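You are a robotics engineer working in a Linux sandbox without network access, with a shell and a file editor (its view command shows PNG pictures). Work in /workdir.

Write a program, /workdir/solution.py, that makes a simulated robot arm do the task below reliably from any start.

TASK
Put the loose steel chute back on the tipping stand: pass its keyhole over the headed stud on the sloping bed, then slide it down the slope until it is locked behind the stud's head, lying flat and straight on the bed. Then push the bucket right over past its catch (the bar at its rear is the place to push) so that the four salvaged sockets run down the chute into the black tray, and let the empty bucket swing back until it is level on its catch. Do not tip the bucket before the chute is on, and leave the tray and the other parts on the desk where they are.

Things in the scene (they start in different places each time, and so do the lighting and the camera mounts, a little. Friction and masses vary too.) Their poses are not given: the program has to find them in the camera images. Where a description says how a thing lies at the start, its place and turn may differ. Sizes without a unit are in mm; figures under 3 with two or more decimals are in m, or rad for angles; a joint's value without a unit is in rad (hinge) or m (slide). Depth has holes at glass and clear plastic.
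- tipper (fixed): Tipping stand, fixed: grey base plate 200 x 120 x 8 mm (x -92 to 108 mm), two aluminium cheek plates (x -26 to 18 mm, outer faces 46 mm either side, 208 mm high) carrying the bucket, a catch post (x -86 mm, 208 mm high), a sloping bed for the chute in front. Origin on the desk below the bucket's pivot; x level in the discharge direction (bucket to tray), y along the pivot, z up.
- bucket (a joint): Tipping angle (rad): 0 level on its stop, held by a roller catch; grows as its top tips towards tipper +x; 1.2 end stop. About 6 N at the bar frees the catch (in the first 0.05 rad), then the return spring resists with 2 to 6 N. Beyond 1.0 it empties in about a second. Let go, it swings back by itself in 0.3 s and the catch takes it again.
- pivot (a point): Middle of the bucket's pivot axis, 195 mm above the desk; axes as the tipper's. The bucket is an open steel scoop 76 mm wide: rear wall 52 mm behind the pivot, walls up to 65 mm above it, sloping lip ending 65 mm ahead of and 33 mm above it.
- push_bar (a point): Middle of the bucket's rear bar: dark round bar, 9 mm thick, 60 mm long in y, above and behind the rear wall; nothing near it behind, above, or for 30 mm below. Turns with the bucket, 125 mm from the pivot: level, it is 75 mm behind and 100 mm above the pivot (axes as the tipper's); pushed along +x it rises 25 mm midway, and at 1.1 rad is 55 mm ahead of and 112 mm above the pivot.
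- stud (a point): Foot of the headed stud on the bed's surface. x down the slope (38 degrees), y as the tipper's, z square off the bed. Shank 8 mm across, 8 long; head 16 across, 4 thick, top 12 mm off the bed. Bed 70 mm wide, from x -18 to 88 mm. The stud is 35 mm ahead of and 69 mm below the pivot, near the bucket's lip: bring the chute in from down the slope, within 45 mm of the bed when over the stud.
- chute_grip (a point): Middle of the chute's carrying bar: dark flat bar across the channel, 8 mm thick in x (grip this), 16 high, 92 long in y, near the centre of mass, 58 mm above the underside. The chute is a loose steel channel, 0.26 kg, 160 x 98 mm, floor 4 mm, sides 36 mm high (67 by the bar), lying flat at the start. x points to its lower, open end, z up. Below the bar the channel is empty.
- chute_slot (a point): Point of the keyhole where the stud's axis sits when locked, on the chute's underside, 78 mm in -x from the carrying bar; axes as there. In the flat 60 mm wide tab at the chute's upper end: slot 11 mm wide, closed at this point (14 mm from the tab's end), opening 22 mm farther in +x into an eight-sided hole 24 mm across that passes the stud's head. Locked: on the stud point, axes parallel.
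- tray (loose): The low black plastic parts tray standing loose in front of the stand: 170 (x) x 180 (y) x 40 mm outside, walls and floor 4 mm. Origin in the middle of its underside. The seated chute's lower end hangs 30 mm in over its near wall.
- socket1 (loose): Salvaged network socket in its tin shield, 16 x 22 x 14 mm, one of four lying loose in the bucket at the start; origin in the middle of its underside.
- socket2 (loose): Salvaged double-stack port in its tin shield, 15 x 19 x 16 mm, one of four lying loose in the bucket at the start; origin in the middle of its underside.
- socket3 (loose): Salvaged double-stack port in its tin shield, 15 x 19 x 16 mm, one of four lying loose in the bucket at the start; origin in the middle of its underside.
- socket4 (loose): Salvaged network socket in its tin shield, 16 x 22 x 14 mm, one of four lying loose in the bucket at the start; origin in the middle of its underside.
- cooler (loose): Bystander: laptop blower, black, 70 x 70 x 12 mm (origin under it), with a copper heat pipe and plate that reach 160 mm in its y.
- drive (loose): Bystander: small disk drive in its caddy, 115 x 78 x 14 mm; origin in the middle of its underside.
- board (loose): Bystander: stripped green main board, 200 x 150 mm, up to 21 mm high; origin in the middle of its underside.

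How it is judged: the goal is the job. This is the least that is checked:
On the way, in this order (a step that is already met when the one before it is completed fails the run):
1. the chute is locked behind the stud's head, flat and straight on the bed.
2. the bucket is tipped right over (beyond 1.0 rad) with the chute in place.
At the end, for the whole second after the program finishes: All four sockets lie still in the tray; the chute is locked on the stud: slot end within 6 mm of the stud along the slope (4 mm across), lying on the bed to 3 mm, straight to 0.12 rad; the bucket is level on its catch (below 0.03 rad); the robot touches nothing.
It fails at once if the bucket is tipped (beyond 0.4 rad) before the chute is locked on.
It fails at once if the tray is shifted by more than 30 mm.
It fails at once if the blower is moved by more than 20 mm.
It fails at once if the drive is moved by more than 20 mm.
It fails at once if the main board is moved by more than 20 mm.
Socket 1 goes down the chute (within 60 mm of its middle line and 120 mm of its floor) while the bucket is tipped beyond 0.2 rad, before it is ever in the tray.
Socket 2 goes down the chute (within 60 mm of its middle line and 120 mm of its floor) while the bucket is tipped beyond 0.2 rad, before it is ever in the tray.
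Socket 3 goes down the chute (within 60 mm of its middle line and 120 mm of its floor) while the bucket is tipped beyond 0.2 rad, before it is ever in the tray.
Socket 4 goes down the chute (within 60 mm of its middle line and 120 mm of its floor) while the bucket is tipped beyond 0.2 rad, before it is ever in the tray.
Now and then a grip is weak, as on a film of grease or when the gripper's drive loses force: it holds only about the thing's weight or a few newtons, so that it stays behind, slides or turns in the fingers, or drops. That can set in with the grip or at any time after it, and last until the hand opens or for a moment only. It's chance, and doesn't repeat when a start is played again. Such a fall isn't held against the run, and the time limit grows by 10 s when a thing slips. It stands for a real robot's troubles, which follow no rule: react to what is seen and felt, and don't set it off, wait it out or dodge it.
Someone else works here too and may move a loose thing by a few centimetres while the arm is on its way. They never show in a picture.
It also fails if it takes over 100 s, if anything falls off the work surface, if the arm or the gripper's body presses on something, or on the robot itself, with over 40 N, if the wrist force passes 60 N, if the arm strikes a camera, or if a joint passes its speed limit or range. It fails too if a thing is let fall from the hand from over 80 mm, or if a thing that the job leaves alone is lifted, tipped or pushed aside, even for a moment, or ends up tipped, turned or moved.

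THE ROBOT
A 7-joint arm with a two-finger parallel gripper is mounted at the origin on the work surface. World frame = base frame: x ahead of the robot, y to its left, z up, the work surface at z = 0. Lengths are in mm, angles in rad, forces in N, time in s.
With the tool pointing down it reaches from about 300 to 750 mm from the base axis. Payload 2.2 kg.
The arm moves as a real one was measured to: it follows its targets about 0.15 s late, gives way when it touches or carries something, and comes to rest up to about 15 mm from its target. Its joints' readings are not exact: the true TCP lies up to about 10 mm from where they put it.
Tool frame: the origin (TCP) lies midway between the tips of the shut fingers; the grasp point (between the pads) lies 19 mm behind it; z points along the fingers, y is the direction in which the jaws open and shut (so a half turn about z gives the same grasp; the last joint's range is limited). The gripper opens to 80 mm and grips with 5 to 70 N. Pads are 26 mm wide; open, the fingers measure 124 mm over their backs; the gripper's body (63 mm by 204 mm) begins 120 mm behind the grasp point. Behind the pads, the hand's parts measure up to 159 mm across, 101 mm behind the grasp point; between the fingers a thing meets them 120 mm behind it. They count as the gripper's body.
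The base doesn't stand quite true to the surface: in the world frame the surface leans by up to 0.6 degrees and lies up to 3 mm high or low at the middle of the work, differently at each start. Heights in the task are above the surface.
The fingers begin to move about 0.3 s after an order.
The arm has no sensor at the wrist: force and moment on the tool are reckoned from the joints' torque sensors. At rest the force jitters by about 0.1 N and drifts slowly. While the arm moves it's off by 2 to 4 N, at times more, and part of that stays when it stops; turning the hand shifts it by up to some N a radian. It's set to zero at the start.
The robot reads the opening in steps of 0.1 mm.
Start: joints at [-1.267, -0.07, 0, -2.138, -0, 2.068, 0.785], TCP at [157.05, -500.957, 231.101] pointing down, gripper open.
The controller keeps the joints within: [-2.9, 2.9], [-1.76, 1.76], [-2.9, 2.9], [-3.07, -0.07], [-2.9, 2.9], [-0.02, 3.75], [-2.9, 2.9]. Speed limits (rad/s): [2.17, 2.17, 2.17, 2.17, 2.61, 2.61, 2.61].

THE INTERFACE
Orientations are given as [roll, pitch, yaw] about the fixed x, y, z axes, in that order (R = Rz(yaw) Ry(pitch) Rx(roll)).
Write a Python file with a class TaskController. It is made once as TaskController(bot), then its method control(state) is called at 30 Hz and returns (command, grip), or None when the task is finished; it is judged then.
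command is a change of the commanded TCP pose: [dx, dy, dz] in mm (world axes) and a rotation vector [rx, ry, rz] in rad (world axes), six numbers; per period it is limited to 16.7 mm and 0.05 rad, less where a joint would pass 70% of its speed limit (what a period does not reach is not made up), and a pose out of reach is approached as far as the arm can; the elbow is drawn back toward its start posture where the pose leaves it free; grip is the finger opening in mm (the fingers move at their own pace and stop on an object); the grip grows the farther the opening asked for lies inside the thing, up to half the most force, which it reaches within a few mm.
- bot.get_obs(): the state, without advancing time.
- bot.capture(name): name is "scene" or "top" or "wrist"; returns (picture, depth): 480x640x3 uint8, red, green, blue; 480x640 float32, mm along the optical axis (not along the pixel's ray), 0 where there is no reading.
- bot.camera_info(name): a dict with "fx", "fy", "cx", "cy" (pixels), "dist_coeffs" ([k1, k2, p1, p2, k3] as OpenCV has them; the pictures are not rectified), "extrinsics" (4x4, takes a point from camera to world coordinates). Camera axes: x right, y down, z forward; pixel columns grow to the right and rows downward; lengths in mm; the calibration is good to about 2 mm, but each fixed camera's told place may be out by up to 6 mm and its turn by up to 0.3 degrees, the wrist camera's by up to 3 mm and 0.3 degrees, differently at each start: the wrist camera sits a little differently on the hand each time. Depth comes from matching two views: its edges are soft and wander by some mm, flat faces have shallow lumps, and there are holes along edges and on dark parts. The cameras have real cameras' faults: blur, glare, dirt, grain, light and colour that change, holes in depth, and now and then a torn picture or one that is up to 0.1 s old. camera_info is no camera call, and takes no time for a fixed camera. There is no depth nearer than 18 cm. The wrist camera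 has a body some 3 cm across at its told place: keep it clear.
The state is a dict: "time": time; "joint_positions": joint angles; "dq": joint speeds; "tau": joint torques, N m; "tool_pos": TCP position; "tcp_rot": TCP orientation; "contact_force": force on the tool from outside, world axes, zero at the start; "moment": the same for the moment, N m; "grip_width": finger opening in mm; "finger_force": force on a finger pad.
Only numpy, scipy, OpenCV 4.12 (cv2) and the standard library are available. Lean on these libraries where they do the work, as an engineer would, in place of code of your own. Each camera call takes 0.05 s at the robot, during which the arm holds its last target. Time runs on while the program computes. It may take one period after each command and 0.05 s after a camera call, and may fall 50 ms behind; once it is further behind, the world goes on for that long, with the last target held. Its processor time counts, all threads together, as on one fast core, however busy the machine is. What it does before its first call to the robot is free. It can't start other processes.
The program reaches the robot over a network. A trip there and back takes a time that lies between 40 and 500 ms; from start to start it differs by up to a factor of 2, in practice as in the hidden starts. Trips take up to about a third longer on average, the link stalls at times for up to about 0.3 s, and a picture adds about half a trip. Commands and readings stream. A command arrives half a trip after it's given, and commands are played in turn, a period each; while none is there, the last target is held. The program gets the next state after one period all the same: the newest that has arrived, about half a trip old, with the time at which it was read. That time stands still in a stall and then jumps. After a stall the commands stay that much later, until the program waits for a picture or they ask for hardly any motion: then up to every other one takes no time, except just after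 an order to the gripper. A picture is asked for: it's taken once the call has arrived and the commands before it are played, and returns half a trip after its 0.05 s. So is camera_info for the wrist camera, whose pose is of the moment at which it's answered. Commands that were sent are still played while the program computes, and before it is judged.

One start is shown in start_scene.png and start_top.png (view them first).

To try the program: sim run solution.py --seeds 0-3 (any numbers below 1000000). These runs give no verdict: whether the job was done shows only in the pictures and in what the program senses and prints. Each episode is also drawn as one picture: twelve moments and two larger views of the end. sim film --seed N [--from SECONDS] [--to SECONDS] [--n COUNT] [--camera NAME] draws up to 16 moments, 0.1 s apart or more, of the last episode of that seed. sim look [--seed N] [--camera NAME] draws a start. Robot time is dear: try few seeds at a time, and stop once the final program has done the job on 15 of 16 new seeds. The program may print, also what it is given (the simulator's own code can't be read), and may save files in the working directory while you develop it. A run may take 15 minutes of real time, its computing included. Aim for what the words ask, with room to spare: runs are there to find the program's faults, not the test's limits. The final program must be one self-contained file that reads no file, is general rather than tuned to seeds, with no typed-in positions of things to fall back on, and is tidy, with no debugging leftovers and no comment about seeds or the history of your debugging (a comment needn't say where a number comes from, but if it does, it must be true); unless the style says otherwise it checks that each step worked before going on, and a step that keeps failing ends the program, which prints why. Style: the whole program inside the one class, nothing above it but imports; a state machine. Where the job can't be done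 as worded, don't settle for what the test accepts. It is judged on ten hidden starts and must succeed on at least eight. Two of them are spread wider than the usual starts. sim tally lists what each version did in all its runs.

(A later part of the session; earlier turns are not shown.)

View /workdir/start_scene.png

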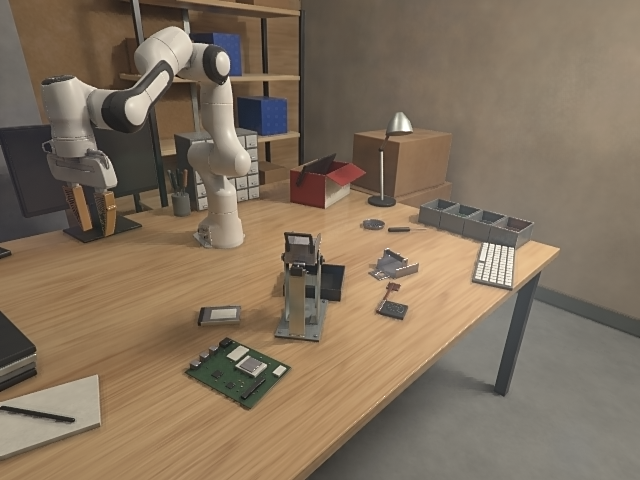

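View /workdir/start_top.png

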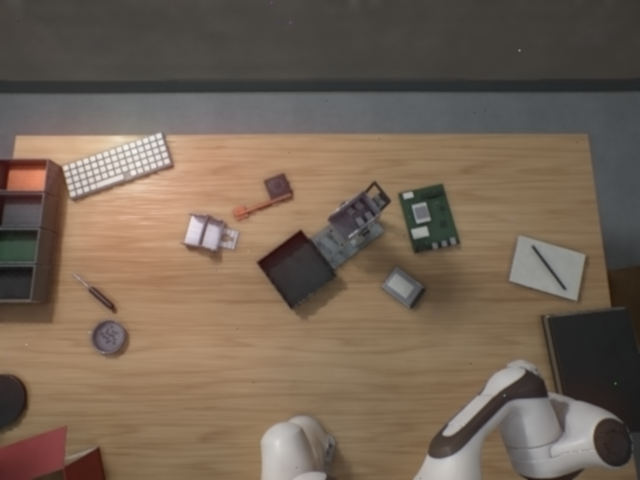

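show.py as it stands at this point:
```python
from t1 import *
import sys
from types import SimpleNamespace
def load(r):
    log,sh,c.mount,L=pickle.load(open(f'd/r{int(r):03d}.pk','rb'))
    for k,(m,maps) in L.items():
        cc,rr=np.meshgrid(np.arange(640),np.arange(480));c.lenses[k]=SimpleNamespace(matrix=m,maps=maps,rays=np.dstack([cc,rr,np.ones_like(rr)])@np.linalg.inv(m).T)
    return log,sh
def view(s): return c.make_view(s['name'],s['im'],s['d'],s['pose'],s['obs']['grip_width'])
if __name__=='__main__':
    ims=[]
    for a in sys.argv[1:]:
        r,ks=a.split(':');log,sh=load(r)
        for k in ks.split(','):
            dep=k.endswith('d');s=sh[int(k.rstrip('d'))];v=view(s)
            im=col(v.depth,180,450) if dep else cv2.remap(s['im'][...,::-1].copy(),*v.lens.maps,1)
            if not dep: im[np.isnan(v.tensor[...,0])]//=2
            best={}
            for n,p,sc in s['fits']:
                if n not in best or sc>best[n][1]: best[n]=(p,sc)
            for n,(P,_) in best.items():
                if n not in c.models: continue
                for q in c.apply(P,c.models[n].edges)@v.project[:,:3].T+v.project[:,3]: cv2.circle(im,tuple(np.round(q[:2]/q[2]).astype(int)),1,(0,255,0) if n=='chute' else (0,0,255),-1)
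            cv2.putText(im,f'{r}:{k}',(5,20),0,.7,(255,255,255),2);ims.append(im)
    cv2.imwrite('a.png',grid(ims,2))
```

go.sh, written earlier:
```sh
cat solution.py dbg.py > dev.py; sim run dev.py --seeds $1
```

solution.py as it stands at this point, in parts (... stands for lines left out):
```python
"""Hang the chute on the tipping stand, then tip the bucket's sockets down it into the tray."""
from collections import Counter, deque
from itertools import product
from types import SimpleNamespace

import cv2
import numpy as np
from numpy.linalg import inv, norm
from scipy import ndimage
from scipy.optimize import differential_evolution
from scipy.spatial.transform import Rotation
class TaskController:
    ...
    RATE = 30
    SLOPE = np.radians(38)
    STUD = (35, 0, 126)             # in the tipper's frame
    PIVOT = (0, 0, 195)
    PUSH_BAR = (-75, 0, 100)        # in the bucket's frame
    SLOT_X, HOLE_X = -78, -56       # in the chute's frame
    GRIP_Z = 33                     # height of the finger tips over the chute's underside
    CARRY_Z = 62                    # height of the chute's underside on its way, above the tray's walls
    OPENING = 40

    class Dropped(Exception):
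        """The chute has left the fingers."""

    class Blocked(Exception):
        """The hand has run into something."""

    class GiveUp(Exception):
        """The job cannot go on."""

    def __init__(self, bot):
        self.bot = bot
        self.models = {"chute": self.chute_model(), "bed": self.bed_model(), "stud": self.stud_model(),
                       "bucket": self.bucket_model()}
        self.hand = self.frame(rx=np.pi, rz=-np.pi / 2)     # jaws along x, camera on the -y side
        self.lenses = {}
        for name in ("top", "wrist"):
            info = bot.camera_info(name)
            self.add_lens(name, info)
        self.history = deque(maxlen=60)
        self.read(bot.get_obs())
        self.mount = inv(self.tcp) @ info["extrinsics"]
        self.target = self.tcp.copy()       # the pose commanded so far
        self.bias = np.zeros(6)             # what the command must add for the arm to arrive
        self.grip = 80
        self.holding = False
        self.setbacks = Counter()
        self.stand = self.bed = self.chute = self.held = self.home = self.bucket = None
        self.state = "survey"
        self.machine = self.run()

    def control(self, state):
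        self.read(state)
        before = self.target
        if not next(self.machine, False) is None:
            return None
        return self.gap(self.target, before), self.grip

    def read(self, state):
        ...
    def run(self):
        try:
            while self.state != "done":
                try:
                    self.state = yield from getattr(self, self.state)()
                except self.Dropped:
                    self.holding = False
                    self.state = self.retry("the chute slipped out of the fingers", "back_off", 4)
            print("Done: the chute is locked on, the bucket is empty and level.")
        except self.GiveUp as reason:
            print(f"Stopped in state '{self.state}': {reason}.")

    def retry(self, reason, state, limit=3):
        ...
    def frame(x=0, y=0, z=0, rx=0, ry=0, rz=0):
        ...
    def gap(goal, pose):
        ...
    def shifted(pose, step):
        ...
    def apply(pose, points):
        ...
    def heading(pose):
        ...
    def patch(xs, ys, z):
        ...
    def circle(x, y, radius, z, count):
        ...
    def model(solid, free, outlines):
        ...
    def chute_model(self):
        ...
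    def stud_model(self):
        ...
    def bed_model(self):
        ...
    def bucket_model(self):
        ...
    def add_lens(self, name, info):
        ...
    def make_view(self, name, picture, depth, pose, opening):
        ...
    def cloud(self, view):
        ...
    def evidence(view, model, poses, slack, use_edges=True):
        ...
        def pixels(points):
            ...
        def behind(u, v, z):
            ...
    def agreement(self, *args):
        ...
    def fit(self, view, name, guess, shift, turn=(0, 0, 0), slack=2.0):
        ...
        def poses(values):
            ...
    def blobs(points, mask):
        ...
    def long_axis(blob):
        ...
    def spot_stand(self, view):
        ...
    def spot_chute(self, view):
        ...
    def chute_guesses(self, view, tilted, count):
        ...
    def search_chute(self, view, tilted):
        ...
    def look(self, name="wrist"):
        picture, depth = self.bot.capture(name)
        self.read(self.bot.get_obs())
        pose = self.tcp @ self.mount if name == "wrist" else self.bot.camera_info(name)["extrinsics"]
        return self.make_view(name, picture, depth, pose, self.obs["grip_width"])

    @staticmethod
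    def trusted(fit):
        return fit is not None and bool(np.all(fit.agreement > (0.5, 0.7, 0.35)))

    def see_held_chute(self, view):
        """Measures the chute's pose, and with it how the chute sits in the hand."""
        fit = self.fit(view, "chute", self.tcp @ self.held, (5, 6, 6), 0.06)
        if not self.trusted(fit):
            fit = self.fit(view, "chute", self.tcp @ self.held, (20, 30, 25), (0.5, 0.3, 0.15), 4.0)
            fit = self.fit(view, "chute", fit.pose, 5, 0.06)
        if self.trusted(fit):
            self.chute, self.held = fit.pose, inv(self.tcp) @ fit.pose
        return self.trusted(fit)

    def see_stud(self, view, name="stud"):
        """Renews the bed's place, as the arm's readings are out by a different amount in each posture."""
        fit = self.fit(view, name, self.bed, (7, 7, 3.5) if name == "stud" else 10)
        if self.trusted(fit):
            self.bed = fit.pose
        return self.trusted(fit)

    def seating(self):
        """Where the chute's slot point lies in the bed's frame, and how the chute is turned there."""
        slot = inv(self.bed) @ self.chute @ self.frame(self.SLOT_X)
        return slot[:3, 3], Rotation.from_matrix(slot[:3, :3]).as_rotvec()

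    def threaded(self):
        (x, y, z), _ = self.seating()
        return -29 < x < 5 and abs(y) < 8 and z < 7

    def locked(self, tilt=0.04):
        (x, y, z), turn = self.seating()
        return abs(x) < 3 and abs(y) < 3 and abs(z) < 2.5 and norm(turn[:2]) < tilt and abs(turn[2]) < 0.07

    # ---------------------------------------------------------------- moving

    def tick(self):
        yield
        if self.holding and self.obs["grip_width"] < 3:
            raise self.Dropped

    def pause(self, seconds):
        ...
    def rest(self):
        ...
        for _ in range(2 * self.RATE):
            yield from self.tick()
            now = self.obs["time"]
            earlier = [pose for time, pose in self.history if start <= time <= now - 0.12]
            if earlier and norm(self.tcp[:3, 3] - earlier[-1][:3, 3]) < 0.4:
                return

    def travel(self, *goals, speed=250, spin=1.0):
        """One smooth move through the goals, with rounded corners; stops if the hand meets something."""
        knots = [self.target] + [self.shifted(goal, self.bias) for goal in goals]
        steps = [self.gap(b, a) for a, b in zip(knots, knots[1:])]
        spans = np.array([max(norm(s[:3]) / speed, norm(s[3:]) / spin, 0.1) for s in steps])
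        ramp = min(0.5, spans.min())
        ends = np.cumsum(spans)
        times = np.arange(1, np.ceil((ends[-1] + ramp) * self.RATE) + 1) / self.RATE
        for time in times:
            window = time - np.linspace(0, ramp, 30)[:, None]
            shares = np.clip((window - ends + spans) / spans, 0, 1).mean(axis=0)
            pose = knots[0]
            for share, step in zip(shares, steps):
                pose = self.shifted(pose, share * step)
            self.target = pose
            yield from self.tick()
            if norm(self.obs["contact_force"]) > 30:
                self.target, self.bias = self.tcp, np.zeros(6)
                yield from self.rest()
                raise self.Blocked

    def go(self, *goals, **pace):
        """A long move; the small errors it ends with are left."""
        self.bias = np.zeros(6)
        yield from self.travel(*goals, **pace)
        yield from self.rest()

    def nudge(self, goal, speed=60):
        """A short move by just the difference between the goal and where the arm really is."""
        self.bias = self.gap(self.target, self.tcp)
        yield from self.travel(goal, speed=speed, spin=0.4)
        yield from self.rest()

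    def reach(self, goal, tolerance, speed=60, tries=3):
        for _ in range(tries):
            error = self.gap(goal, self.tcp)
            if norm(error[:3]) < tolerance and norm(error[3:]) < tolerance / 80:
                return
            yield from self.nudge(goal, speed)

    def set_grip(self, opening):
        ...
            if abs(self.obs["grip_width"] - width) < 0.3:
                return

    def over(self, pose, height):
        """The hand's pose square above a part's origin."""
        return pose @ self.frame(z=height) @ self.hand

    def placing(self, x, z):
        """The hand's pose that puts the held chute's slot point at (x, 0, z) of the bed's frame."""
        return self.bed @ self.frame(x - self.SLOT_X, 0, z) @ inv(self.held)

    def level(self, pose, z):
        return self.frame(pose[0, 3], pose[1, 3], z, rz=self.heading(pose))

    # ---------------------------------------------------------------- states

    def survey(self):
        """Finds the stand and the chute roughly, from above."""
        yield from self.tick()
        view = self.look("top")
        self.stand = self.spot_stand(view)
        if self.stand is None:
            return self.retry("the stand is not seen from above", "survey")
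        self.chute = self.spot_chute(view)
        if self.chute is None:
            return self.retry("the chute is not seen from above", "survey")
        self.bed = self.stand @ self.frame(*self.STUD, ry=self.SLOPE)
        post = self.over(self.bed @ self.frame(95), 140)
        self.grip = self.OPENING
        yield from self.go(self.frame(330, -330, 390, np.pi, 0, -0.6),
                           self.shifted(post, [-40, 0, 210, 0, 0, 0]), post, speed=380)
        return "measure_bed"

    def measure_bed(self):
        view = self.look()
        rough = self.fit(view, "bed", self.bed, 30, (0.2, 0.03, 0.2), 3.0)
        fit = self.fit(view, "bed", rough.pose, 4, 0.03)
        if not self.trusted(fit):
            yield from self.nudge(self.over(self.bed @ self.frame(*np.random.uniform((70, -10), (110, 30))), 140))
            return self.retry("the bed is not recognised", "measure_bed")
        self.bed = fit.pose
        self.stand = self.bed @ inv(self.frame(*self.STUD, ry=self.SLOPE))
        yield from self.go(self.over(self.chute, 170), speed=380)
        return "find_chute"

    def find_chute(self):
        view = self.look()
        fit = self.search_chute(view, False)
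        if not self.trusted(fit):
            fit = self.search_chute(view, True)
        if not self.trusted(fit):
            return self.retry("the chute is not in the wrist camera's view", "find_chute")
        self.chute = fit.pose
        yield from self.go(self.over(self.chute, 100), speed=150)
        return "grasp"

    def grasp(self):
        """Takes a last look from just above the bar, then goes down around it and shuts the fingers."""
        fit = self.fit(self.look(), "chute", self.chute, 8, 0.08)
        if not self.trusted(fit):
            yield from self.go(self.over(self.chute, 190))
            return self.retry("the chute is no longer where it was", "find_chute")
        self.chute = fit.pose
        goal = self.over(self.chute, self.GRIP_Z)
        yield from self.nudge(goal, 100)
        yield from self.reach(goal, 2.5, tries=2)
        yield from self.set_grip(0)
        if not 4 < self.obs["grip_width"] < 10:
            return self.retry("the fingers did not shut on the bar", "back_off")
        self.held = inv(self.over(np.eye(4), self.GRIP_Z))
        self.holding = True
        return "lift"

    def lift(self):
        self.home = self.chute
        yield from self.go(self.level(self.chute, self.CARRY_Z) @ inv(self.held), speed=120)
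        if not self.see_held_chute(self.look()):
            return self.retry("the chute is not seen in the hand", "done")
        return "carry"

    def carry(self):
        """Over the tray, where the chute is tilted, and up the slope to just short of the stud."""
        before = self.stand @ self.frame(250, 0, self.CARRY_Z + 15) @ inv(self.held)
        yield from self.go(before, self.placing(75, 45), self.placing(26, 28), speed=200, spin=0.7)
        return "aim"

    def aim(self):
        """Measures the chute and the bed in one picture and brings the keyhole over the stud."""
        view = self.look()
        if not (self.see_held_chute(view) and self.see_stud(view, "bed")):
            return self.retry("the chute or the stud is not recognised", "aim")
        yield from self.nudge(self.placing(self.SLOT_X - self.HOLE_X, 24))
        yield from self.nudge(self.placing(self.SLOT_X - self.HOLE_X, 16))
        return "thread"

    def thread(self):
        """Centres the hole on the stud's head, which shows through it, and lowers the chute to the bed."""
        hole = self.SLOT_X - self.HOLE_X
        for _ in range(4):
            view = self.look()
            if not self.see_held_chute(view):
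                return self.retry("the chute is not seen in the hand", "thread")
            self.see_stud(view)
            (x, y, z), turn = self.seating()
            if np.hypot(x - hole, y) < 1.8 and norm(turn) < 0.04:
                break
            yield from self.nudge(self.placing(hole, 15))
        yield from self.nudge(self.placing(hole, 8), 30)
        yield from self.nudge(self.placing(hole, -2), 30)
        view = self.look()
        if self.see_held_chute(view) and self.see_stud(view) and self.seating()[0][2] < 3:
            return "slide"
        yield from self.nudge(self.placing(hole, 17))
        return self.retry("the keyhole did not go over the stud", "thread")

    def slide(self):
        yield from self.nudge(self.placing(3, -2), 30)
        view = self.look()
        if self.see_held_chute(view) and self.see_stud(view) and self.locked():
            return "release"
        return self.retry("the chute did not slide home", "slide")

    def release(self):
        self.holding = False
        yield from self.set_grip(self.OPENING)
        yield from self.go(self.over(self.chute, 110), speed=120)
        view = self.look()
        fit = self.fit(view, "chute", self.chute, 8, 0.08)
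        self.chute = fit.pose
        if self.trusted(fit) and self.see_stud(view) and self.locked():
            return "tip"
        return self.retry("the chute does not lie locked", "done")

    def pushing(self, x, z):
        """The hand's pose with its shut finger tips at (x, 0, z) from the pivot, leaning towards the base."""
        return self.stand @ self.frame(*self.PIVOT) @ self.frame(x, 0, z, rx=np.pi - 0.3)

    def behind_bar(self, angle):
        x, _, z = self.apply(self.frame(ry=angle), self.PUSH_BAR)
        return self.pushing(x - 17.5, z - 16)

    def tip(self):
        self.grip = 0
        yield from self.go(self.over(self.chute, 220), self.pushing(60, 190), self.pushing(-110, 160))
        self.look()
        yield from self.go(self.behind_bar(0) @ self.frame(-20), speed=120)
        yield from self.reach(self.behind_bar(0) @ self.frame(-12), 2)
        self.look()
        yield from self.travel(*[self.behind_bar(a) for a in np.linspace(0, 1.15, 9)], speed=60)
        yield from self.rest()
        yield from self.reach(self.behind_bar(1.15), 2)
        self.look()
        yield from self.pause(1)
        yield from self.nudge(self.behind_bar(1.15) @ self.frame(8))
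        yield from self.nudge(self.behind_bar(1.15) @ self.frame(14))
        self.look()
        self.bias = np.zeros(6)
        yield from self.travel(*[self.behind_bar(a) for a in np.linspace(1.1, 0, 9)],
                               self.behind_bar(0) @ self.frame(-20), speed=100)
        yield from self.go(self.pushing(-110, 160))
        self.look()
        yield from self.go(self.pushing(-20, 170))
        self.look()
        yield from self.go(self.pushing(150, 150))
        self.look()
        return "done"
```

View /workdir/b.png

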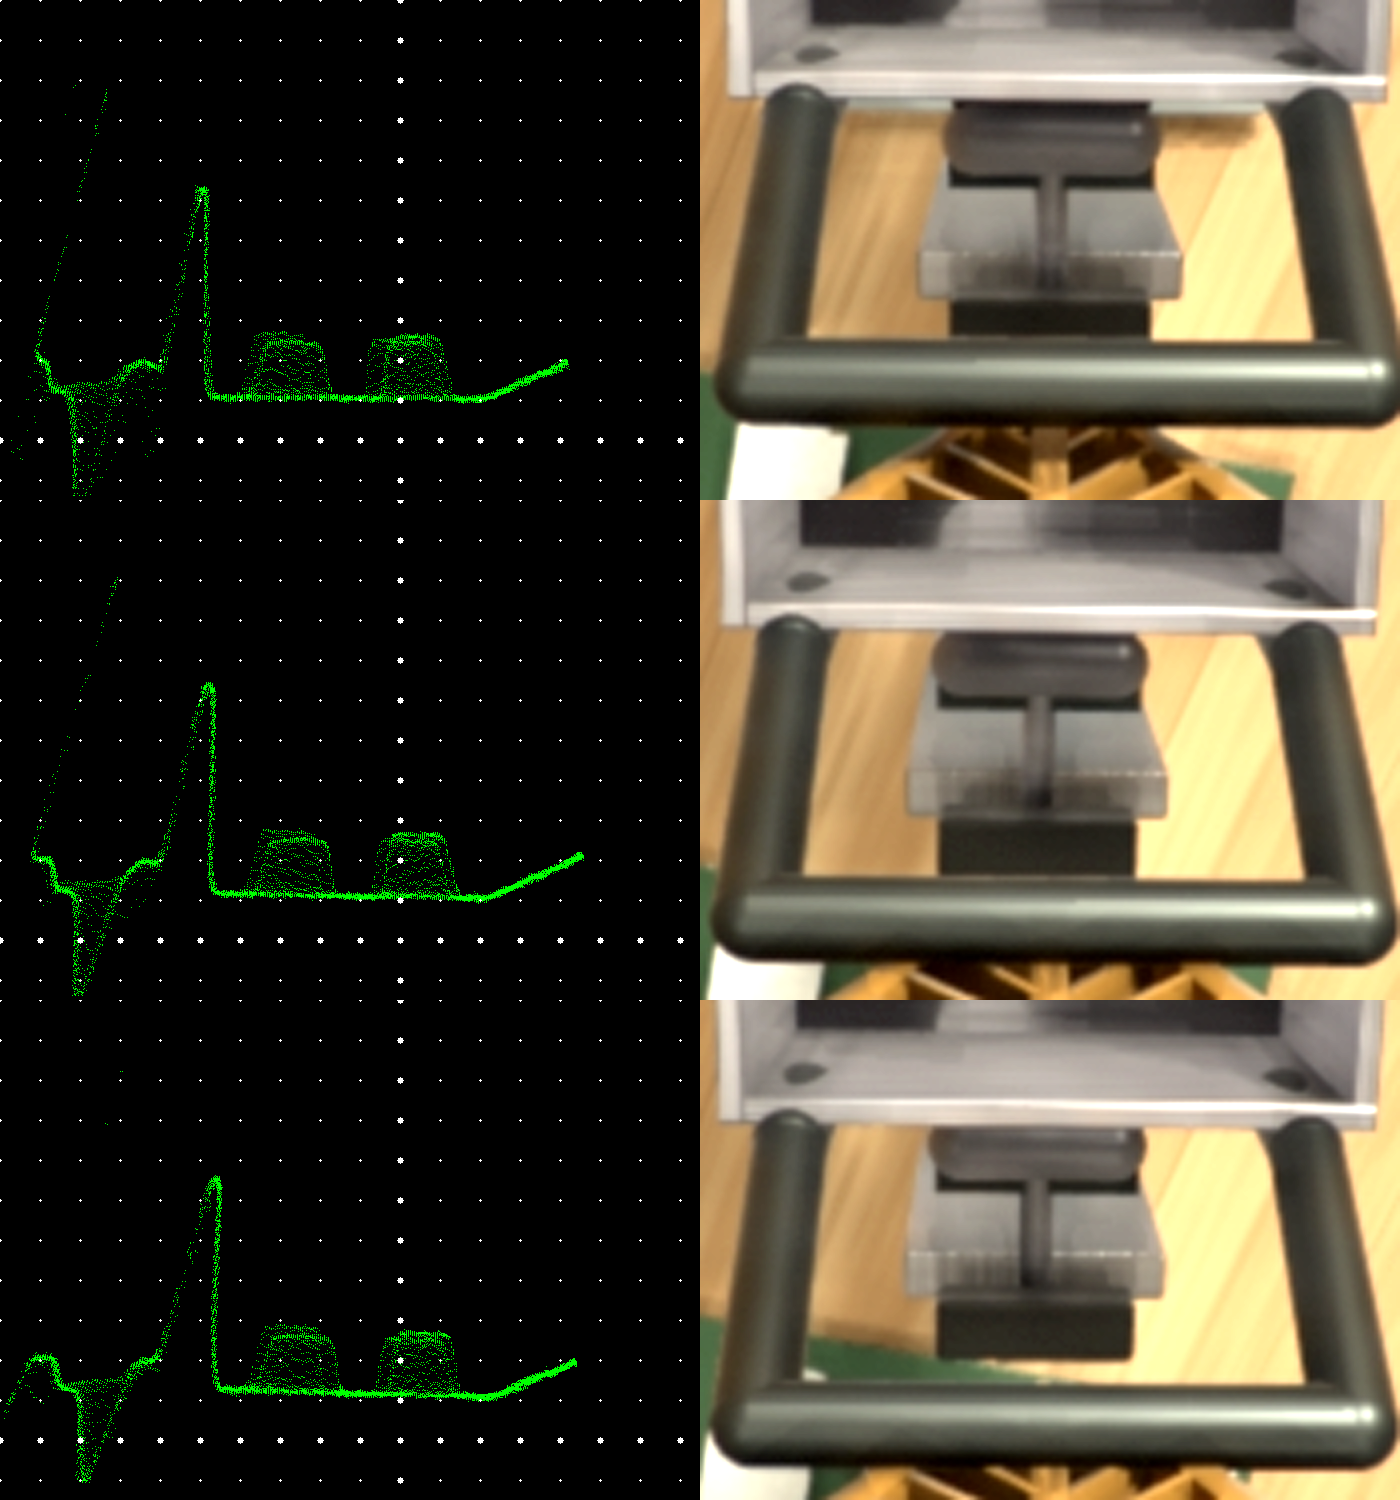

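```bash
cd /workdir; cat solution.py dbg.py > ex.py; cat >> ex.py <<'E'
_C=TaskController
class TaskController(_C):
    def pushing(self,x,z,p=0): return self.stand @ self.frame(x, 0, z+195, ry=-p)@ self.frame(rx=np.pi)
    def survey(s):
        yield from s.tick()
        s.stand=s.spot_stand(s.look('top'));s.grip=0
        yield from s.go(s.frame(330,-330,390,np.pi,0,-.6),s.pushing(-90,160))
        for i in range(2):
            f=s.fit(s.look(),'bucket',s.stand@s.frame(z=195),25,(.03,.04,.15));s.stand=f.pose@s.frame(z=-195)
        yield from s.go(s.pushing(-108,76,.3),speed=120)
        yield from s.reach(s.pushing(-92,76,.3),2)
        for k in range(200):
            s.target=s.shifted(s.target,np.r_[s.stand[:3,:3]@[.6,0,.15],0,0,0]); yield
            p=s.apply(inv(s.stand),s.tcp[:3,3])
            if k%5==0: s.p(p,s.obs['contact_force']@s.stand[:3,:3])
            if norm(s.obs['contact_force'])>36 or p[0]>-68: break
        s.target=s.tcp
        yield from s.pause(.5)
        return 'done'
E
sim run ex.py --seeds 4-4; cat d/r005.txt
```

```text
seed 4: ran (16.67 s, 0.11 s of it while the program computed)
  peaks (forces smoothed over 0.04 s; joint_speed as a share of its limit): {'wrist_N': 27.92, 'joint_speed': 0.32}
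  printed:
    Done: the chute is locked on, the bucket is empty and level.
    /workdir/d/r005 end 15.2
seed 4 drawn, picture: /workdir/pics/film_19_4.png
1 run
0.1 == survey
0.4 look 0
5.4  rest 0.7 err(tool) [1.6 3.2 2. ] [-22.4   3.6  19.5] F [1.8 5.9 0.1] w 0.5 ff 0.0 q [-0.5  0.2  0.2 -1.5 -0.   1.7 -1.5]
5.7 look 1
5.7    fit bucket [-20.3  -4.8   2.7] [  9.5  22.8 -58.8] [ 83 100  73]
6.0 look 2
6.0    fit bucket [0.5 0.5 0.8] [11.2 -4.4 -2. ] [ 84 100  75]
8.0  rest 0.7 err(tool) [-3.3 -0.9  1.5] [  1.9 -16.9  13.4] F [1.1 6.8 1.8] w 0.5 ff 0.0 q [-0.6  0.6  0.1 -1.1  0.1  1.5 -1.6]
9.1  rest 0.5 err(tool) [-5.6  5.1 -0.9] [0.3 5.2 0.5] F [-0.7  5.5 -0.4] w 0.5 ff 0.0 q [-0.5  0.6  0.1 -1.1  0.1  1.5 -1.6]
10.2  rest 0.8 err(tool) [ 5.6 -3.6  0.2] [14.7 15.6 -1.1] F [-0.   6.5 -0.1] w 0.5 ff 0.0 q [-0.5  0.5  0.1 -1.2  0.1  1.5 -1.6]
10.9  rest 0.4 err(tool) [ 2.6 -1.9  0. ] [ 8.2  8.3 -0.8] F [1.3 5.4 0.4] w 0.5 ff 0.0 q [-0.5  0.5  0.1 -1.2  0.1  1.5 -1.6]
10.9 [-89.5   1.9 271.7] [ 1.3 -5.5  0. ]
11.1 [-89.5   1.9 271.7] [ 1.3 -5.5 -0. ]
11.2 [-89.1   1.8 271.8] [ 1.2 -5.4  0.2]
11.4 [-87.1   2.1 272.5] [ 1.8 -5.3  0.5]
11.6 [-84.7   2.2 273.7] [-0.5 -5.  -1. ]
11.7 [-84.6   2.1 273.8] [-2.1 -5.5 -0.6]
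11.9 [-84.1   2.  274.2] [-3.4 -5.3 -1.1]
12.1 [-83.9   1.9 274.4] [-5.2 -5.3 -1.6]
12.2 [-83.6   1.8 274.7] [-6.6 -5.3 -2.3]
12.4 [-83.2   1.7 275. ] [-8.4 -5.  -2.1]
12.5 [-83.1   1.6 275.1] [-9.6 -4.9 -2.8]
12.7 [-83.    1.5 275.3] [-11.2  -4.7  -2.9]
12.9 [-82.4   1.5 275.8] [-11.4  -4.8  -2.8]
13.1 [-82.2   1.4 276.1] [-13.8  -3.9  -3.7]
13.2 [-82.1   1.3 276.3] [-15.1  -4.1  -3.6]
13.4 [-81.9   1.3 276.5] [-16.4  -4.4  -3.7]
13.6 [-81.9   1.2 276.6] [-17.7  -4.3  -4.5]
13.7 [-81.7   1.2 276.8] [-18.8  -4.8  -5. ]
13.9 [-81.6   1.1 277. ] [-20.2  -4.8  -5.6]
14.1 [-81.5   1.1 277.2] [-21.8  -4.9  -5.7]
14.2 [-81.4   1.  277.4] [-23.1  -5.   -6.4]
14.4 [-81.3   0.9 277.6] [-24.3  -4.9  -7.1]
14.6 [-80.    0.9 278.6] [-25.2  -5.2  -6.4]
15.2 == done
```

```bash
cd /workdir; python3 - <<'E'
from show import *
log,sh=load(5);S=sh[-1]['stand']
for st,T,_,_ in log:
    if st['time']>14.3: print('%.2f'%st['time'],c.apply(np.linalg.inv(S),T[:3,3])-[0,0,195],c.apply(np.linalg.inv(S),st['tool_pos'])-[0,0,195],st['contact_force']@S[:3,:3],st['finger_force'])
E
sim film --seed 4 --from 14.3 --to 16.5 --n 12 --camera wrist
```

View /workdir/pics/part_2_4.png

```text
14.31 [-26.03   0.06  94.23] [-81.2    0.72  82.93] [-23.55  -4.85  -6.98] 13.173041227273643
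14.36 [-25.43   0.05  94.38] [-81.17   0.69  82.97] [-24.12  -4.74  -7.07] 13.389033693820238
14.39 [-24.83   0.05  94.54] [-81.13   0.67  83.01] [-24.23  -4.72  -7.3 ] 13.507841303944588
14.40 [-24.24   0.05  94.69] [-81.14   0.69  83.01] [-23.76  -4.66  -5.57] 12.307639899663627
14.47 [-23.64   0.04  94.84] [-80.1    0.69  83.86] [-24.3   -4.88  -8.01] 13.765377597883344
14.49 [-23.04   0.04  94.99] [-79.92   0.69  83.96] [-24.54  -5.06  -7.93] 13.879594202153385
14.53 [-22.44   0.04  95.15] [-79.84   0.67  83.98] [-24.91  -5.    -6.43] 13.77925158943981
14.55 [-21.84   0.04  95.3 ] [-79.8    0.66  84.07] [-25.22  -5.04  -6.53] 13.81503151729703
14.60 [-21.24   0.03  95.45] [-79.67   0.64  84.2 ] [-25.9   -5.03  -7.04] 14.102551527321339
14.62 [-20.64   0.03  95.6 ] [-79.45   0.62  84.32] [-11.8   -4.19   2.41] 2.361835688352585
14.65 [-20.04   0.03  95.76] [-72.83  -0.32  85.37] [-7.12 -4.63  1.63] 2.992917437804863
14.68 [-64.91  -1.48  86.86] [-64.91  -1.48  86.86] [-5.58 -4.56  0.07] 2.234772256342694
14.72 [-64.91  -1.48  86.86] [-55.11  -2.94  89.02] [-3.64 -4.66  0.25] 2.033498614327982
14.76 [-64.91  -1.48  86.86] [-48.64  -3.79  90.63] [-3.01 -4.6   0.99] 1.9662222341867164
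14.80 [-64.91  -1.48  86.86] [-42.55  -4.33  92.32] [-2.94 -4.93  1.44] 1.8758508277824149
14.83 [-64.91  -1.48  86.86] [-39.2   -4.37  93.3 ] [-1.76 -4.76  1.76] 1.8233803426846862
14.87 [-64.91  -1.48  86.86] [-36.89  -4.1   94.01] [-1.96 -6.42  0.59] 1.8097142956685275
14.89 [-64.91  -1.48  86.86] [-35.54  -3.9   94.43] [-2.03 -6.7   0.17] 1.7888700094772503
14.93 [-64.91  -1.48  86.86] [-34.12  -3.65  94.78] [-3.14 -7.67  0.56] 1.757819086778909
14.97 [-64.91  -1.48  86.86] [-33.28  -3.3   94.94] [-2.58 -7.2  -0.59] 1.6548727301415056
14.99 [-64.91  -1.48  86.86] [-33.79  -3.43  94.8 ] [-1.8  -6.97  0.03] 1.6175587777979672
15.03 [-64.91  -1.48  86.86] [-35.55  -3.59  94.33] [-3.5  -6.64 -0.17] 1.5900738921482116
15.07 [-64.91  -1.48  86.86] [-37.1   -3.47  93.84] [-3.65 -6.94  0.31] 1.6085464088246226
15.09 [-64.91  -1.48  86.86] [-38.15  -3.45  93.57] [-4.4  -6.81 -0.36] 1.645542369224131
15.11 [-64.91  -1.48  86.86] [-38.72  -3.43  93.37] [-3.93 -7.05 -0.15] 1.6426848334958777
15.16 [-64.91  -1.48  86.86] [-39.86  -3.43  93.02] [-3.72 -7.13 -0.11] 1.6753727610921487
15.19 [-64.91  -1.48  86.86] [-40.13  -3.47  92.93] [-3.53 -7.13  0.12] 1.6840536467498168
picture: /workdir/pics/part_2_4.png
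```

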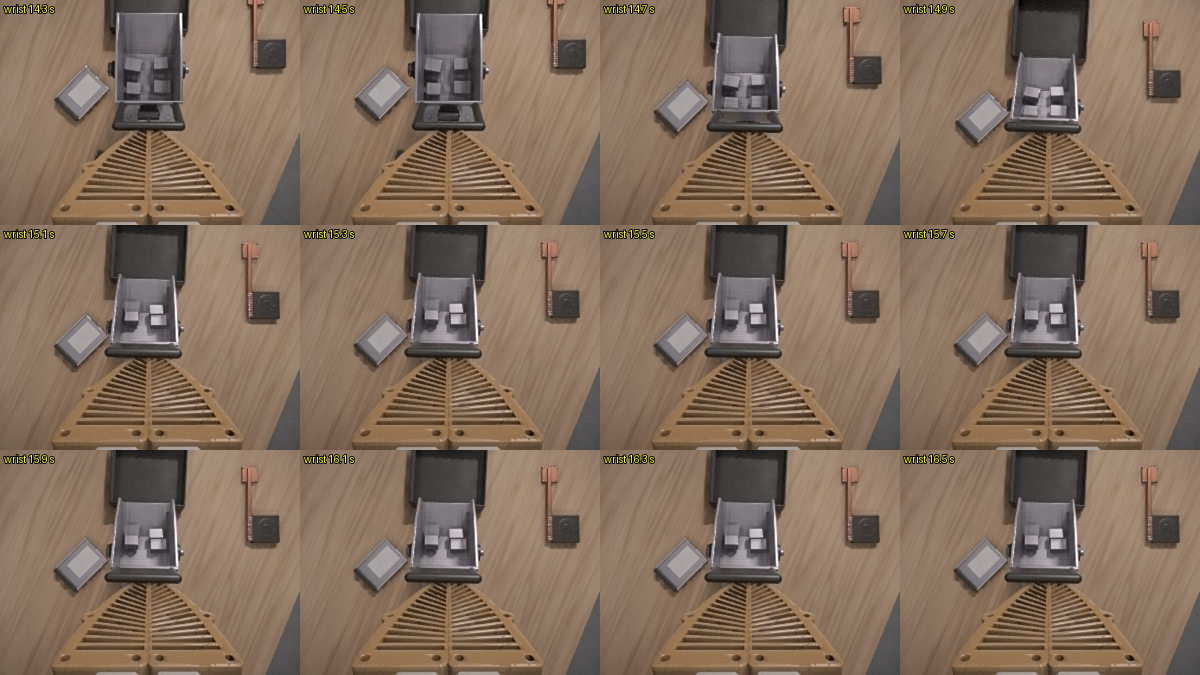

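```bash
cd /workdir; python3 - <<'E'
s=open('solution.py').read()
s=s[:s.index('    def placing(')]+'''    def placing(self, x, z):
        """The hand's pose that puts the held chute's slot point at (x, 0, z) of the bed's frame."""
        return self.bed @ self.frame(x - self.SLOT_X, 0, z) @ inv(self.held)

    def level(self, pose, z):
        return self.frame(pose[0, 3], pose[1, 3], z, rz=self.heading(pose))

    def raised(self, pose, height):
        return self.shifted(pose, [0, 0, height, 0, 0, 0])

    def above_bucket(self, x, z):
        """The hand's pose with its tips at (x, 0, z) from the pivot and its camera ahead of them."""
        return self.bucket @ self.frame(x, 0, z, rx=np.pi + self.lean)

    def behind_bar(self, angle, back=0, up=0):
        """The hand's pose with the flat side of the shut fingers against the bar of the bucket at an angle.

        The tips lead at first, so that the bar cannot slip off them while the catch holds.
        """
        x, _, z = self.apply(self.frame(ry=angle), self.PUSH_BAR)
        return (self.bucket @ self.frame(x - back, 0, z + up, ry=-0.3 * (1 - angle / self.TIPPED))
                @ self.frame(rx=np.pi + self.lean) @ self.frame(-17.5, 0, 22 - 3 * angle))

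    def choose_lean(self):
        """Leans the hand sideways towards the base, as far as is needed to reach behind the bar with ease."""
        side = np.sign(self.bucket[:2, 3] @ self.bucket[:2, 1])
        for self.lean in side * np.arange(0, 0.65, 0.1):
            wrist = self.apply(self.behind_bar(0, 25, 60), (0, 0, -312))
            if norm(wrist - (0, 0, 333)) < 720:
                return

    # ---------------------------------------------------------------- states

    def survey(self):
        """Finds the stand and the chute roughly, from above, and goes to face the bed."""
        yield from self.tick()
        view = self.look("top")
        self.stand = self.spot_stand(view)
        if self.stand is None:
            return self.retry("the stand is not seen from above", "survey", 6)
        self.chute = self.spot_chute(view)
        if self.chute is None:
            return self.retry("the chute is not seen from above", "survey", 6)
        self.bed = self.stand @ self.frame(*self.STUD, ry=self.SLOPE)
        post = self.over(self.bed @ self.frame(95), 140)
        self.grip = self.OPENING
        yield from self.go(self.frame(320, -380, 390, np.pi, 0, -0.7),
                           self.shifted(post, [-40, 0, 200, 0, 0, 0]), post, speed=380)
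        return "measure_bed"

    def measure_bed(self):
        view = self.look()
        rough = self.fit(view, "bed", self.bed, 35, (0.2, 0.03, 0.2), 3.0)
        fit = self.fit(view, "bed", rough.pose, 4, 0.03)
        if not self.trusted(fit):
            aside = self.frame(np.random.uniform(70, 120), np.random.uniform(-15, 45))
            yield from self.go(self.over(self.bed @ aside, 150))
            return self.retry("the bed is not recognised", "measure_bed", 4)
        self.bed = fit.pose
        self.stand = self.bed @ inv(self.frame(*self.STUD, ry=self.SLOPE))
        yield from self.go(self.over(self.chute, 170), speed=380)
        return "find_chute"

    def find_chute(self):
        """Looks for the chute below the hand, lying flat or, after a fall, aslant."""
        view = self.look()
        fit = self.search_chute(view, tilted=False)
        if not self.trusted(fit):
            fit = self.search_chute(view, tilted=True)
        if not self.trusted(fit):
            return self.retry("the chute is not recognised below the hand", "look_around", 4)
        self.chute = fit.pose
        yield from self.go(self.over(self.chute, 100), speed=150)
        return "grasp"

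    def look_around(self):
        """Goes higher, a little to one side, and over the chute if the top camera sees it."""
        spot = self.spot_chute(self.look("top"))
        if spot is None:
            spot = self.chute @ self.frame(np.random.uniform(0, 50), np.random.uniform(-50, 70))
        yield from self.go(self.lookout(spot, 260))
        return "find_chute"

    def lookout(self, pose, height):
        """An upright pose of the hand above a place, clear of the bucket."""
        x, y, _ = self.apply(inv(self.stand), pose[:3, 3])
        if abs(y) < 150:
            x = max(x, 170)
        return self.over(self.stand @ self.frame(x, y), height)

    def grasp(self):
        """Takes a last look from just above the bar, then goes down around it and shuts the fingers."""
        view = self.look()
        fit = self.fit(view, "chute", self.chute, 8, 0.08)
        if not self.trusted(fit):
            return self.retry("the chute is not where it was", "back_off")
        self.chute = fit.pose
        if self.on_bed() and self.see_stud(view) and self.locked():
            return "face_bucket"
        goal = self.over(self.chute, self.GRIP_Z)
        yield from self.nudge(goal, 100)
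        yield from self.reach(goal, 2.5, tries=2)
        if not self.trusted(self.fit(self.look(), "chute", self.chute, 7, 0.06)):
            return self.retry("the chute is not where it was", "back_off")
        yield from self.set_grip(0)
        if not 4 < self.obs["grip_width"] < 10:
            yield from self.set_grip(self.OPENING)
            return self.retry("the fingers did not shut on the bar", "back_off")
        self.held = inv(self.over(np.eye(4), self.GRIP_Z))
        self.holding = True
        if self.home is None:
            self.home = self.level(self.chute, self.chute[2, 3])
        return "lift"

    def back_off(self):
        """Draws the empty hand straight back and looks down on where the chute should be."""
        self.grip = self.OPENING
        yield from self.rest()
        self.target = self.shifted(self.tcp, np.clip(self.gap(self.target, self.tcp), -8, 8))
        yield from self.go(self.tcp @ self.frame(z=-60), self.lookout(self.chute, 210))
        return "find_chute"

    def lift(self):
        """Lifts the chute clear of what it lies on and checks that it came along."""
        self.chute = self.tcp @ self.held
        if self.threaded():
            return "slide"
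        if self.on_bed():
            rise = max(28 - self.seating()[0][2], 10) * self.bed[:3, 2]
            yield from self.go(self.shifted(self.tcp, np.r_[rise, 0, 0, 0]), self.placing(*self.HOVER), speed=100)
            return "aim"
        height = max(self.CARRY_Z, self.chute[2, 3] + 50)
        yield from self.go(self.raised(self.tcp, 40), self.level(self.chute, height) @ inv(self.held), speed=150)
        if not (self.see_held_chute() and self.firmly_held(6, 0.12)):
            return self.retry("the chute has shifted in the fingers", "put_down")
        return "carry"

    def put_down(self):
        """Stands the chute where it was first found, to take hold of it afresh."""
        self.chute = self.tcp @ self.held
        way = [self.placing(60, 50), self.over_tray()] if self.on_bed() else []
        yield from self.go(*way, self.raised(self.home, self.CARRY_Z) @ inv(self.held), speed=200, spin=0.7)
        self.see_held_chute()
        with suppress(self.Blocked):
            yield from self.go(self.home @ inv(self.held), speed=80)
        self.holding, self.chute = False, self.home
        yield from self.set_grip(self.OPENING)
        return "back_off"

    def over_tray(self):
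        return self.stand @ self.frame(230, 0, self.CARRY_Z + 15) @ inv(self.held)

    def carry(self):
        """Over the tray, where the chute is tilted, and up the slope to just short of the stud."""
        ahead = self.apply(inv(self.stand), self.chute[:3, 3])[0]
        way = [self.shifted(self.tcp, np.r_[(230 - ahead) * self.stand[:3, 0], 0, 0, 0])] if ahead < 200 else []
        yield from self.go(*way, self.over_tray(), self.placing(65, 50), self.placing(*self.HOVER),
                           speed=220, spin=0.7)
        return "aim"

    def aim(self):
        """Measures the chute and the bed in one picture and brings the keyhole over the stud."""
        if not (self.see_held_chute() and self.firmly_held(20, 0.4)):
            return self.retry("the chute has shifted in the fingers", "put_down")
        if not self.see_stud(self.view, "bed"):
            yield from self.nudge(self.placing(self.HOVER[0] + np.random.uniform(0, 25), self.HOVER[1]))
            return self.retry("the stud is not recognised", "aim", 4)
        yield from self.nudge(self.placing(0, 24), self.placing(self.OVER_HOLE, 18), speed=70)
        return "thread"

    def thread(self):
        """Centres the hole over the stud's head and lowers the chute to the bed."""
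        if not self.see_held_chute():
            return self.retry("the chute has shifted in the fingers", "put_down")
        for _ in range(5):
            (x, y, z), turn = self.seating()
            if np.hypot(x - self.OVER_HOLE, y) < 1.6 and z < 18 and norm(turn) < 0.04:
                break
            yield from self.nudge(self.placing(self.OVER_HOLE, 15))
        for _ in range(2):
            yield from self.nudge(self.placing(self.OVER_HOLE, 7), speed=30)
            if self.seating()[0][2] < 9.5:
                yield from self.nudge(self.placing(self.OVER_HOLE, -2), speed=30)
                break
        if self.see_held_chute() and self.see_stud(self.view) and self.threaded():
            return "slide"
        self.bias = np.zeros(6)
        yield from self.go(self.placing(self.OVER_HOLE, 26), self.placing(*self.HOVER), speed=70)
        return self.retry("the keyhole did not go over the stud", "aim", 4)

    def slide(self):
        """Draws the chute down the slope, lightly pressed on the bed, until the slot's end meets the stud."""
        if self.seating()[0][2] > 2:
            yield from self.nudge(self.placing(self.seating()[0][0], -2), speed=30)
        yield from self.nudge(self.placing(5, -1), speed=35)
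        if self.seating()[0][0] < -1.5:
            yield from self.nudge(self.placing(3, 0), speed=35)
        if self.see_held_chute() and self.see_stud(self.view) and self.locked():
            return "release"
        yield from self.relax()
        return self.retry("the chute did not slide home", "lift", 4)

    def release(self):
        """Lets go, and checks from above that the chute lies locked on its own."""
        self.holding = False
        yield from self.set_grip(self.OPENING)
        yield from self.go(self.over(self.chute, 100), speed=150)
        for _ in range(2):
            view = self.look()
            fit = self.fit(view, "chute", self.chute, 8, 0.08)
            if self.trusted(fit) and self.see_stud(view):
                self.chute = fit.pose
                if self.locked():
                    return "face_bucket"
        return self.retry("the chute does not lie locked", "grasp")

    def face_bucket(self):
        """Goes over the bucket with the fingers shut and measures where it is, while it is level."""
        way = []
        if self.bucket is None:
            self.bucket = self.stand @ self.frame(*self.PIVOT)
            self.choose_lean()
            way = [self.over(self.chute, 200), self.above_bucket(70, 170)]
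        self.grip = 0
        yield from self.go(*way, self.above_bucket(*self.BUCKET_POST), speed=300)
        view = self.look()
        rough = self.fit(view, "bucket", self.bucket, 20, (0.04, 0.03, 0.06), 3.0)
        fit = self.fit(view, "bucket", rough.pose, 4, 0.02)
        if not self.trusted(fit):
            return self.retry("the bucket is not recognised", "face_bucket")
        self.bucket = fit.pose
        return "tip"

    def tip(self):
        """Pushes the bar along its arc. The arm gives way until the catch lets go, and then catches up."""
        yield from self.go(self.behind_bar(0, 22, 45), self.behind_bar(0, 18), speed=130)
        yield from self.reach(self.behind_bar(0, 12), 4, tries=1)
        arc = [self.behind_bar(angle) for angle in np.linspace(0, self.TIPPED, 9)]
        with suppress(self.Blocked):
            yield from self.travel(*arc, speed=45, limit=50)
            yield from self.rest()
        end = self.behind_bar(self.TIPPED)
        if norm(self.gap(end, self.tcp)[:3]) > 30:
            yield from self.relax()
            yield from self.go(self.behind_bar(0, 22), self.behind_bar(0, 22, 45), speed=100)
            return self.retry("the catch did not let go", "face_bucket", 2)
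        yield from self.reach(end, 3, tries=2)
        yield from self.pause(1.5)
        short = self.gap(end, self.tcp)[:3] @ self.bucket[:3, 0]
        self.tipped = self.tipped or (short < 10 and self.obs["finger_force"] > 0.5)
        yield from self.go(self.behind_bar(self.TIPPED, 0, 80), self.above_bucket(*self.BUCKET_POST), speed=300)
        return "check_bucket"

    def check_bucket(self):
        view = self.look()
        fit = self.fit(view, "bucket", self.bucket, 4, (0, 0.25, 0))
        yield from self.tick()
        if not self.trusted(fit):
            return self.retry("the bucket is not recognised", "check_bucket", 6)
        if not self.tipped:
            return self.retry("the bucket did not go right over", "tip", 2)
        if self.bucket_load(view, fit.pose) > 100:
            return self.retry("a socket has stayed in the bucket", "tip", 2)
        if self.gap(fit.pose, self.bucket)[3:] @ self.bucket[:3, 1] > 0.025:
            return self.retry("the catch has not taken the bucket", "tip", 2)
        yield from self.go(self.above_bucket(175, 130), speed=300)
        return "check_tray"

    def check_tray(self):
        self.look()
        yield from self.tick()
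        return "done"
'''
s=s.replace('''    def seating(self):''','''    def areas(self, view):
        """Each pixel's area in mm2 on a face square to the camera."""
        return (view.depth / view.lens.matrix[0, 0]) ** 2

    def bucket_load(self, view, pose):
        """The area in mm2 of whatever stands up from the bucket's floor."""
        x, y, z = self.apply(inv(pose), self.cloud(view)).transpose(2, 0, 1)
        z = z - 10 - np.maximum(x - 20, 0) * 23 / 45
        return self.areas(view)[(x > -42) & (x < 55) & (abs(y) < 28) & (z > 8) & (z < 35)].sum()

    def firmly_held(self, slid, turned):
        """Whether the chute still sits in the fingers as it was taken, to within so many mm and rad."""
        change = self.gap(inv(self.held), self.over(np.eye(4), self.GRIP_Z))
        return change[2] < slid and abs(change[1]) < 20 and norm(change[3:]) < turned

    def seating(self):''')
s=s.replace('''    def threaded(self):''','''    def on_bed(self):
        (x, y, z), turn = self.seating()
        return x < 100 and abs(y) < 50 and -25 < z < 60 and norm(turn) < 0.55

    def threaded(self):''')
a=s.index('    def see_held_chute(');b=s.index('    def see_stud(')
s=s[:a]+'''    def see_held_chute(self):
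        """Measures the chute's pose, and with it how the chute sits in the hand."""
        for _ in range(2):
            view = self.look()
            fit = self.fit(view, "chute", self.tcp @ self.held, (5, 6, 6), 0.06)
            if fit.score < 2.25:
                wide = self.fit(view, "chute", self.tcp @ self.held, (20, 30, 25), (0.5, 0.3, 0.15), 4.0)
                fit = max(fit, self.fit(view, "chute", wide.pose, 5, 0.06), key=lambda fit: fit.score)
            if self.trusted(fit):
                self.chute, self.held = fit.pose, inv(self.tcp) @ fit.pose
                return True
        return False

'''+s[b:]
s=s.replace('''        return self.make_view(name, picture, depth, pose, self.obs["grip_width"])
''','''        self.view = self.make_view(name, picture, depth, pose, self.obs["grip_width"])
        return self.view
''')
s=s.replace('''    def locked(self, tilt=0.04):''','''    def locked(self):''').replace("norm(turn[:2]) < tilt","norm(turn[:2]) < 0.05")
s=s.replace('''        if self.holding and self.obs["grip_width"] < 3:
            raise self.Dropped
''','''        if self.holding:
            if self.obs["grip_width"] < 3:
                raise self.Dropped
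            self.chute = self.tcp @ self.held
''')
s=s.replace("speed=250, spin=1.0):","speed=250, spin=1.0, limit=30):").replace('''> 30:
                self.target, self.bias = self.tcp, np.zeros(6)
                yield from self.rest()
                raise self.Blocked
''','''> limit:
                yield from self.relax()
                raise self.Blocked

    def relax(self):
        """Stops pressing: the target is taken back to where the arm is."""
        self.bias = np.zeros(6)
        yield from self.travel(self.tcp, speed=300, limit=np.inf)
        yield from self.rest()
''')
s=s.replace('''    def nudge(self, goal, speed=60):''','''    def nudge(self, *goals, speed=60):''').replace("self.travel(goal, speed=speed, spin=0.4)","self.travel(*goals, speed=speed, spin=0.4)").replace("self.nudge(goal, speed)","self.nudge(goal)").replace("tolerance, speed=60, tries=3","tolerance, tries").replace("self.nudge(goal, 100)","self.nudge(goal, speed=100)")
s=s.replace('''        yield from self.rest()
        self.target = self.shifted(self.tcp, np.clip(self.gap(self.target, self.tcp), -8, 8))
''','''        yield from self.rest()
''').replace('''        self.bias = np.zeros(6)
        yield from self.go(self.placing(self.OVER''','''        yield from self.go(self.placing(self.OVER''')
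s=s.replace('''"back_off", 4)
''','''"back_off", 4)
                except self.Blocked:
                    resume = "lift" if self.holding else "back_off" if self.bucket is None else "face_bucket"
                    self.state = self.retry("the hand ran into something", resume)
''')
s=s.replace('''    OPENING = 40
''','''    OPENING = 40
    HOVER = (38, 28)                # slot point's x and z in the bed's frame while the stud is measured
    OVER_HOLE = SLOT_X - HOLE_X     # slot point's x there with the hole over the stud
    BUCKET_POST = (-80, 160)        # finger tips' x and z from the pivot while the bucket is measured
    TIPPED = 1.16
''').replace("CARRY_Z = 62 ","CARRY_Z = 68 ").replace("from itertools","from contextlib import suppress\nfrom itertools").replace("self.holding = False\n        self.setbacks","self.holding = self.tipped = False\n        self.lean = 0\n        self.setbacks").replace("self.home = self.bucket = None","self.home = self.bucket = self.view = None")
s=s.replace("if not next(self.machine, False) is None:",'if next(self.machine, "finished") == "finished":')
open('solution.py','w').write(s)
E
cat >> dbg.py <<'E'
    def bucket_load(s,*a):
        r=super().bucket_load(*a); s.p('   load',r); return r
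E
sh go.sh 3-5; tail -n 42 d/r006.txt
```

```text
seed 3: ran (60.78 s, 0.78 s of it while the program computed)
  peaks (forces smoothed over 0.04 s; joint_speed as a share of its limit): {'wrist_N': 35.85, 'joint_speed': 0.7}; upsets: ['chute was moved 25 mm at 4.3 s']
  printed:
    0.4 s: the chute is not seen from above; going to 'survey'.
    46.1 s: the bucket did not go right over; going to 'tip'.
    Done: the chute is locked on, the bucket is empty and level.
    /workdir/d/r007 end 59.3
seed 4: ran (50.31 s, 0.69 s of it while the program computed)
  peaks (forces smoothed over 0.04 s; joint_speed as a share of its limit): {'wrist_N': 46.67, 'joint_speed': 0.67}
  printed:
    Done: the chute is locked on, the bucket is empty and level.
    /workdir/d/r006 end 48.9
seed 5: ran (63.13 s, 0.79 s of it while the program computed)
  peaks (forces smoothed over 0.04 s; joint_speed as a share of its limit): {'wrist_N': 40.62, 'joint_speed': 0.71}
  printed:
    45.4 s: the bucket did not go right over; going to 'tip'.
    Done: the chute is locked on, the bucket is empty and level.
    /workdir/d/r008 end 61.7
seed 3 drawn, picture: /workdir/pics/film_22_3.png
seed 4 drawn, picture: /workdir/pics/film_22_4.png
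seed 5 drawn, picture: /workdir/pics/film_22_5.png
3 run
23.1  rest 0.4 err(tool) [ 0.2 -0.4  1.1] [ 0.8 -1.9 -0.6] F [ 5.1 -0.5  0.5] w 5.8 ff 35.0 q [ 0.2  0.  -0.1 -2.4 -1.   2.3  1.3]
23.1    seating [-21.6  -0.2  13.9] [ 1.9 -0.8  0.6]
23.9  rest 0.4 err(tool) [-1.9  1.4 -2.4] [ 2.2  2.7 -4.5] F [ 3.5 -0.6  0.6] w 5.8 ff 35.0 q [ 0.2  0.  -0.1 -2.4 -1.   2.4  1.3]
23.9    seating [-23.3   1.5   9.3] [-2.7 -2.1  4.5]
25.1  rest 0.3 err(tool) [-3.4 -0.6 -2.3] [  3.9   2.4 -19.3] F [ 3.5 -1.1  0. ] w 5.8 ff 35.0 q [ 0.2  0.  -0.  -2.4 -1.   2.4  1.3]
25.4 look 8
25.4    fit chute [-0.3 -0.1  0.1] [-4.2  5.9 -2.2] [92 89 70]
25.4    fit stud [-0.8 -0.7 -0.1] [-0. -0.  0.] [ 94 100  41]
25.4    seating [-20.8   2.5   0.7] [-6.6  2.1 17.2]
25.4    seating [-20.8   2.5   0.7] [-6.6  2.1 17.2]
25.4 == slide
27.0  rest 0.3 err(tool) [-0.7  3.2 -1.1] [ 3.7  8.1 -8.5] F [ 2.7  0.2 -1.9] w 5.8 ff 35.0 q [ 0.2  0.1 -0.  -2.4 -1.   2.4  1.4]
27.0    seating [ 2.  -0.2 -0.2] [-8.1 -3.7  8.5]
27.3 look 9
27.3    fit chute [-0.5  0.5  0.1] [ 9.1  7.9 -0.8] [ 91 100  69]
27.3    fit stud [ 0.6 -0.4 -0. ] [-0. -0.  0.] [ 96 100  43]
27.3    seating [0.9 0.7 0.5] [0.9 4.2 7.7]
27.3 == release
30.0  rest 0.6 err(tool) [ 7.6 -0.8  3.1] [-1.1 22.2 13.9] F [3.6 0.6 0.7] w 40.1 ff 0.0 q [ 0.3 -0.1  0.  -2.4 -0.9  2.3  1.3]
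30.3 look 10
30.3    fit chute [-0.4 -1.6 -0.1] [-0.8  0.4 -4.1] [ 88 100  63]
30.3    fit stud [0.3 0.3 0.1] [-0. -0.  0.] [ 98 100  40]
30.3    seating [ 0.2 -0.9  0.3] [0.1 4.7 3.6]
30.3 == face_bucket
34.4  rest 1.2 err(tool) [-0.8 -1.   0.5] [ -3.4 -11.4  14.1] F [1.  5.4 1.4] w 0.5 ff 0.0 q [ 0.4 -0.1 -0.9 -1.9  0.3  2.1 -1.7]
34.8 look 11
34.8    fit bucket [-6.1  6.6 -0.9] [ 22.5   9.3 -23.4] [ 93 100  69]
34.8    fit bucket [0.  0.1 0. ] [ 2.2 -0.  -0.9] [ 90 100  69]
34.8 == tip
37.0  rest 1.0 err(tool) [ 1.6 -0.7  2.7] [ 6.3 25.6  6.1] F [0.6 5.6 1.8] w 0.5 ff 0.0 q [-0.3  0.3 -0.4 -1.6  0.6  1.8 -1.9]
38.1  rest 0.9 err(tool) [-0.8  1.5 -0.3] [ -0.8   4.1 -22.2] F [0.3 4.6 2.2] w 0.5 ff 0.0 q [-0.4  0.3 -0.2 -1.7  0.6  1.9 -1.9]
42.2  rest 0.5 err(tool) [-7.9  3.2 -2.5] [ -5.   -8.1 -15.7] F [-2.9  6.1 -1.2] w 0.5 ff 2.2 q [-0.3 -0.2  0.  -2.3  0.3  2.3 -1.7]
43.0  rest 0.5 err(tool) [-0.6  1.5  0.6] [-0.7 -4.7 -1.4] F [-4.   8.2  0.6] w 0.5 ff 2.3 q [-0.3 -0.2  0.  -2.3  0.3  2.3 -1.6]
46.3  rest 0.9 err(tool) [-4.1 -1.4  3.3] [  5.9 -17.1  13.5] F [1.4 3.6 1. ] w 0.5 ff 0.0 q [-0.3 -0.  -0.1 -1.9  0.3  2.1 -1.7]
46.6 look 12
46.6    fit bucket [-0.2  0.2  0.9] [0.  2.1 0. ] [ 90 100  63]
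46.6 == check_bucket
46.7    load 12.344817676533522
48.5  rest 0.5 err(tool) [ 4.6 -1.8  0.6] [ 16.6  31.4 -13.7] F [0.8 6.6 1.6] w 0.5 ff 0.0 q [-0.2 -0.5  0.1 -2.4  0.3  2.2 -1.4]
48.8 look 13
48.8 == check_tray
48.9 == done
```

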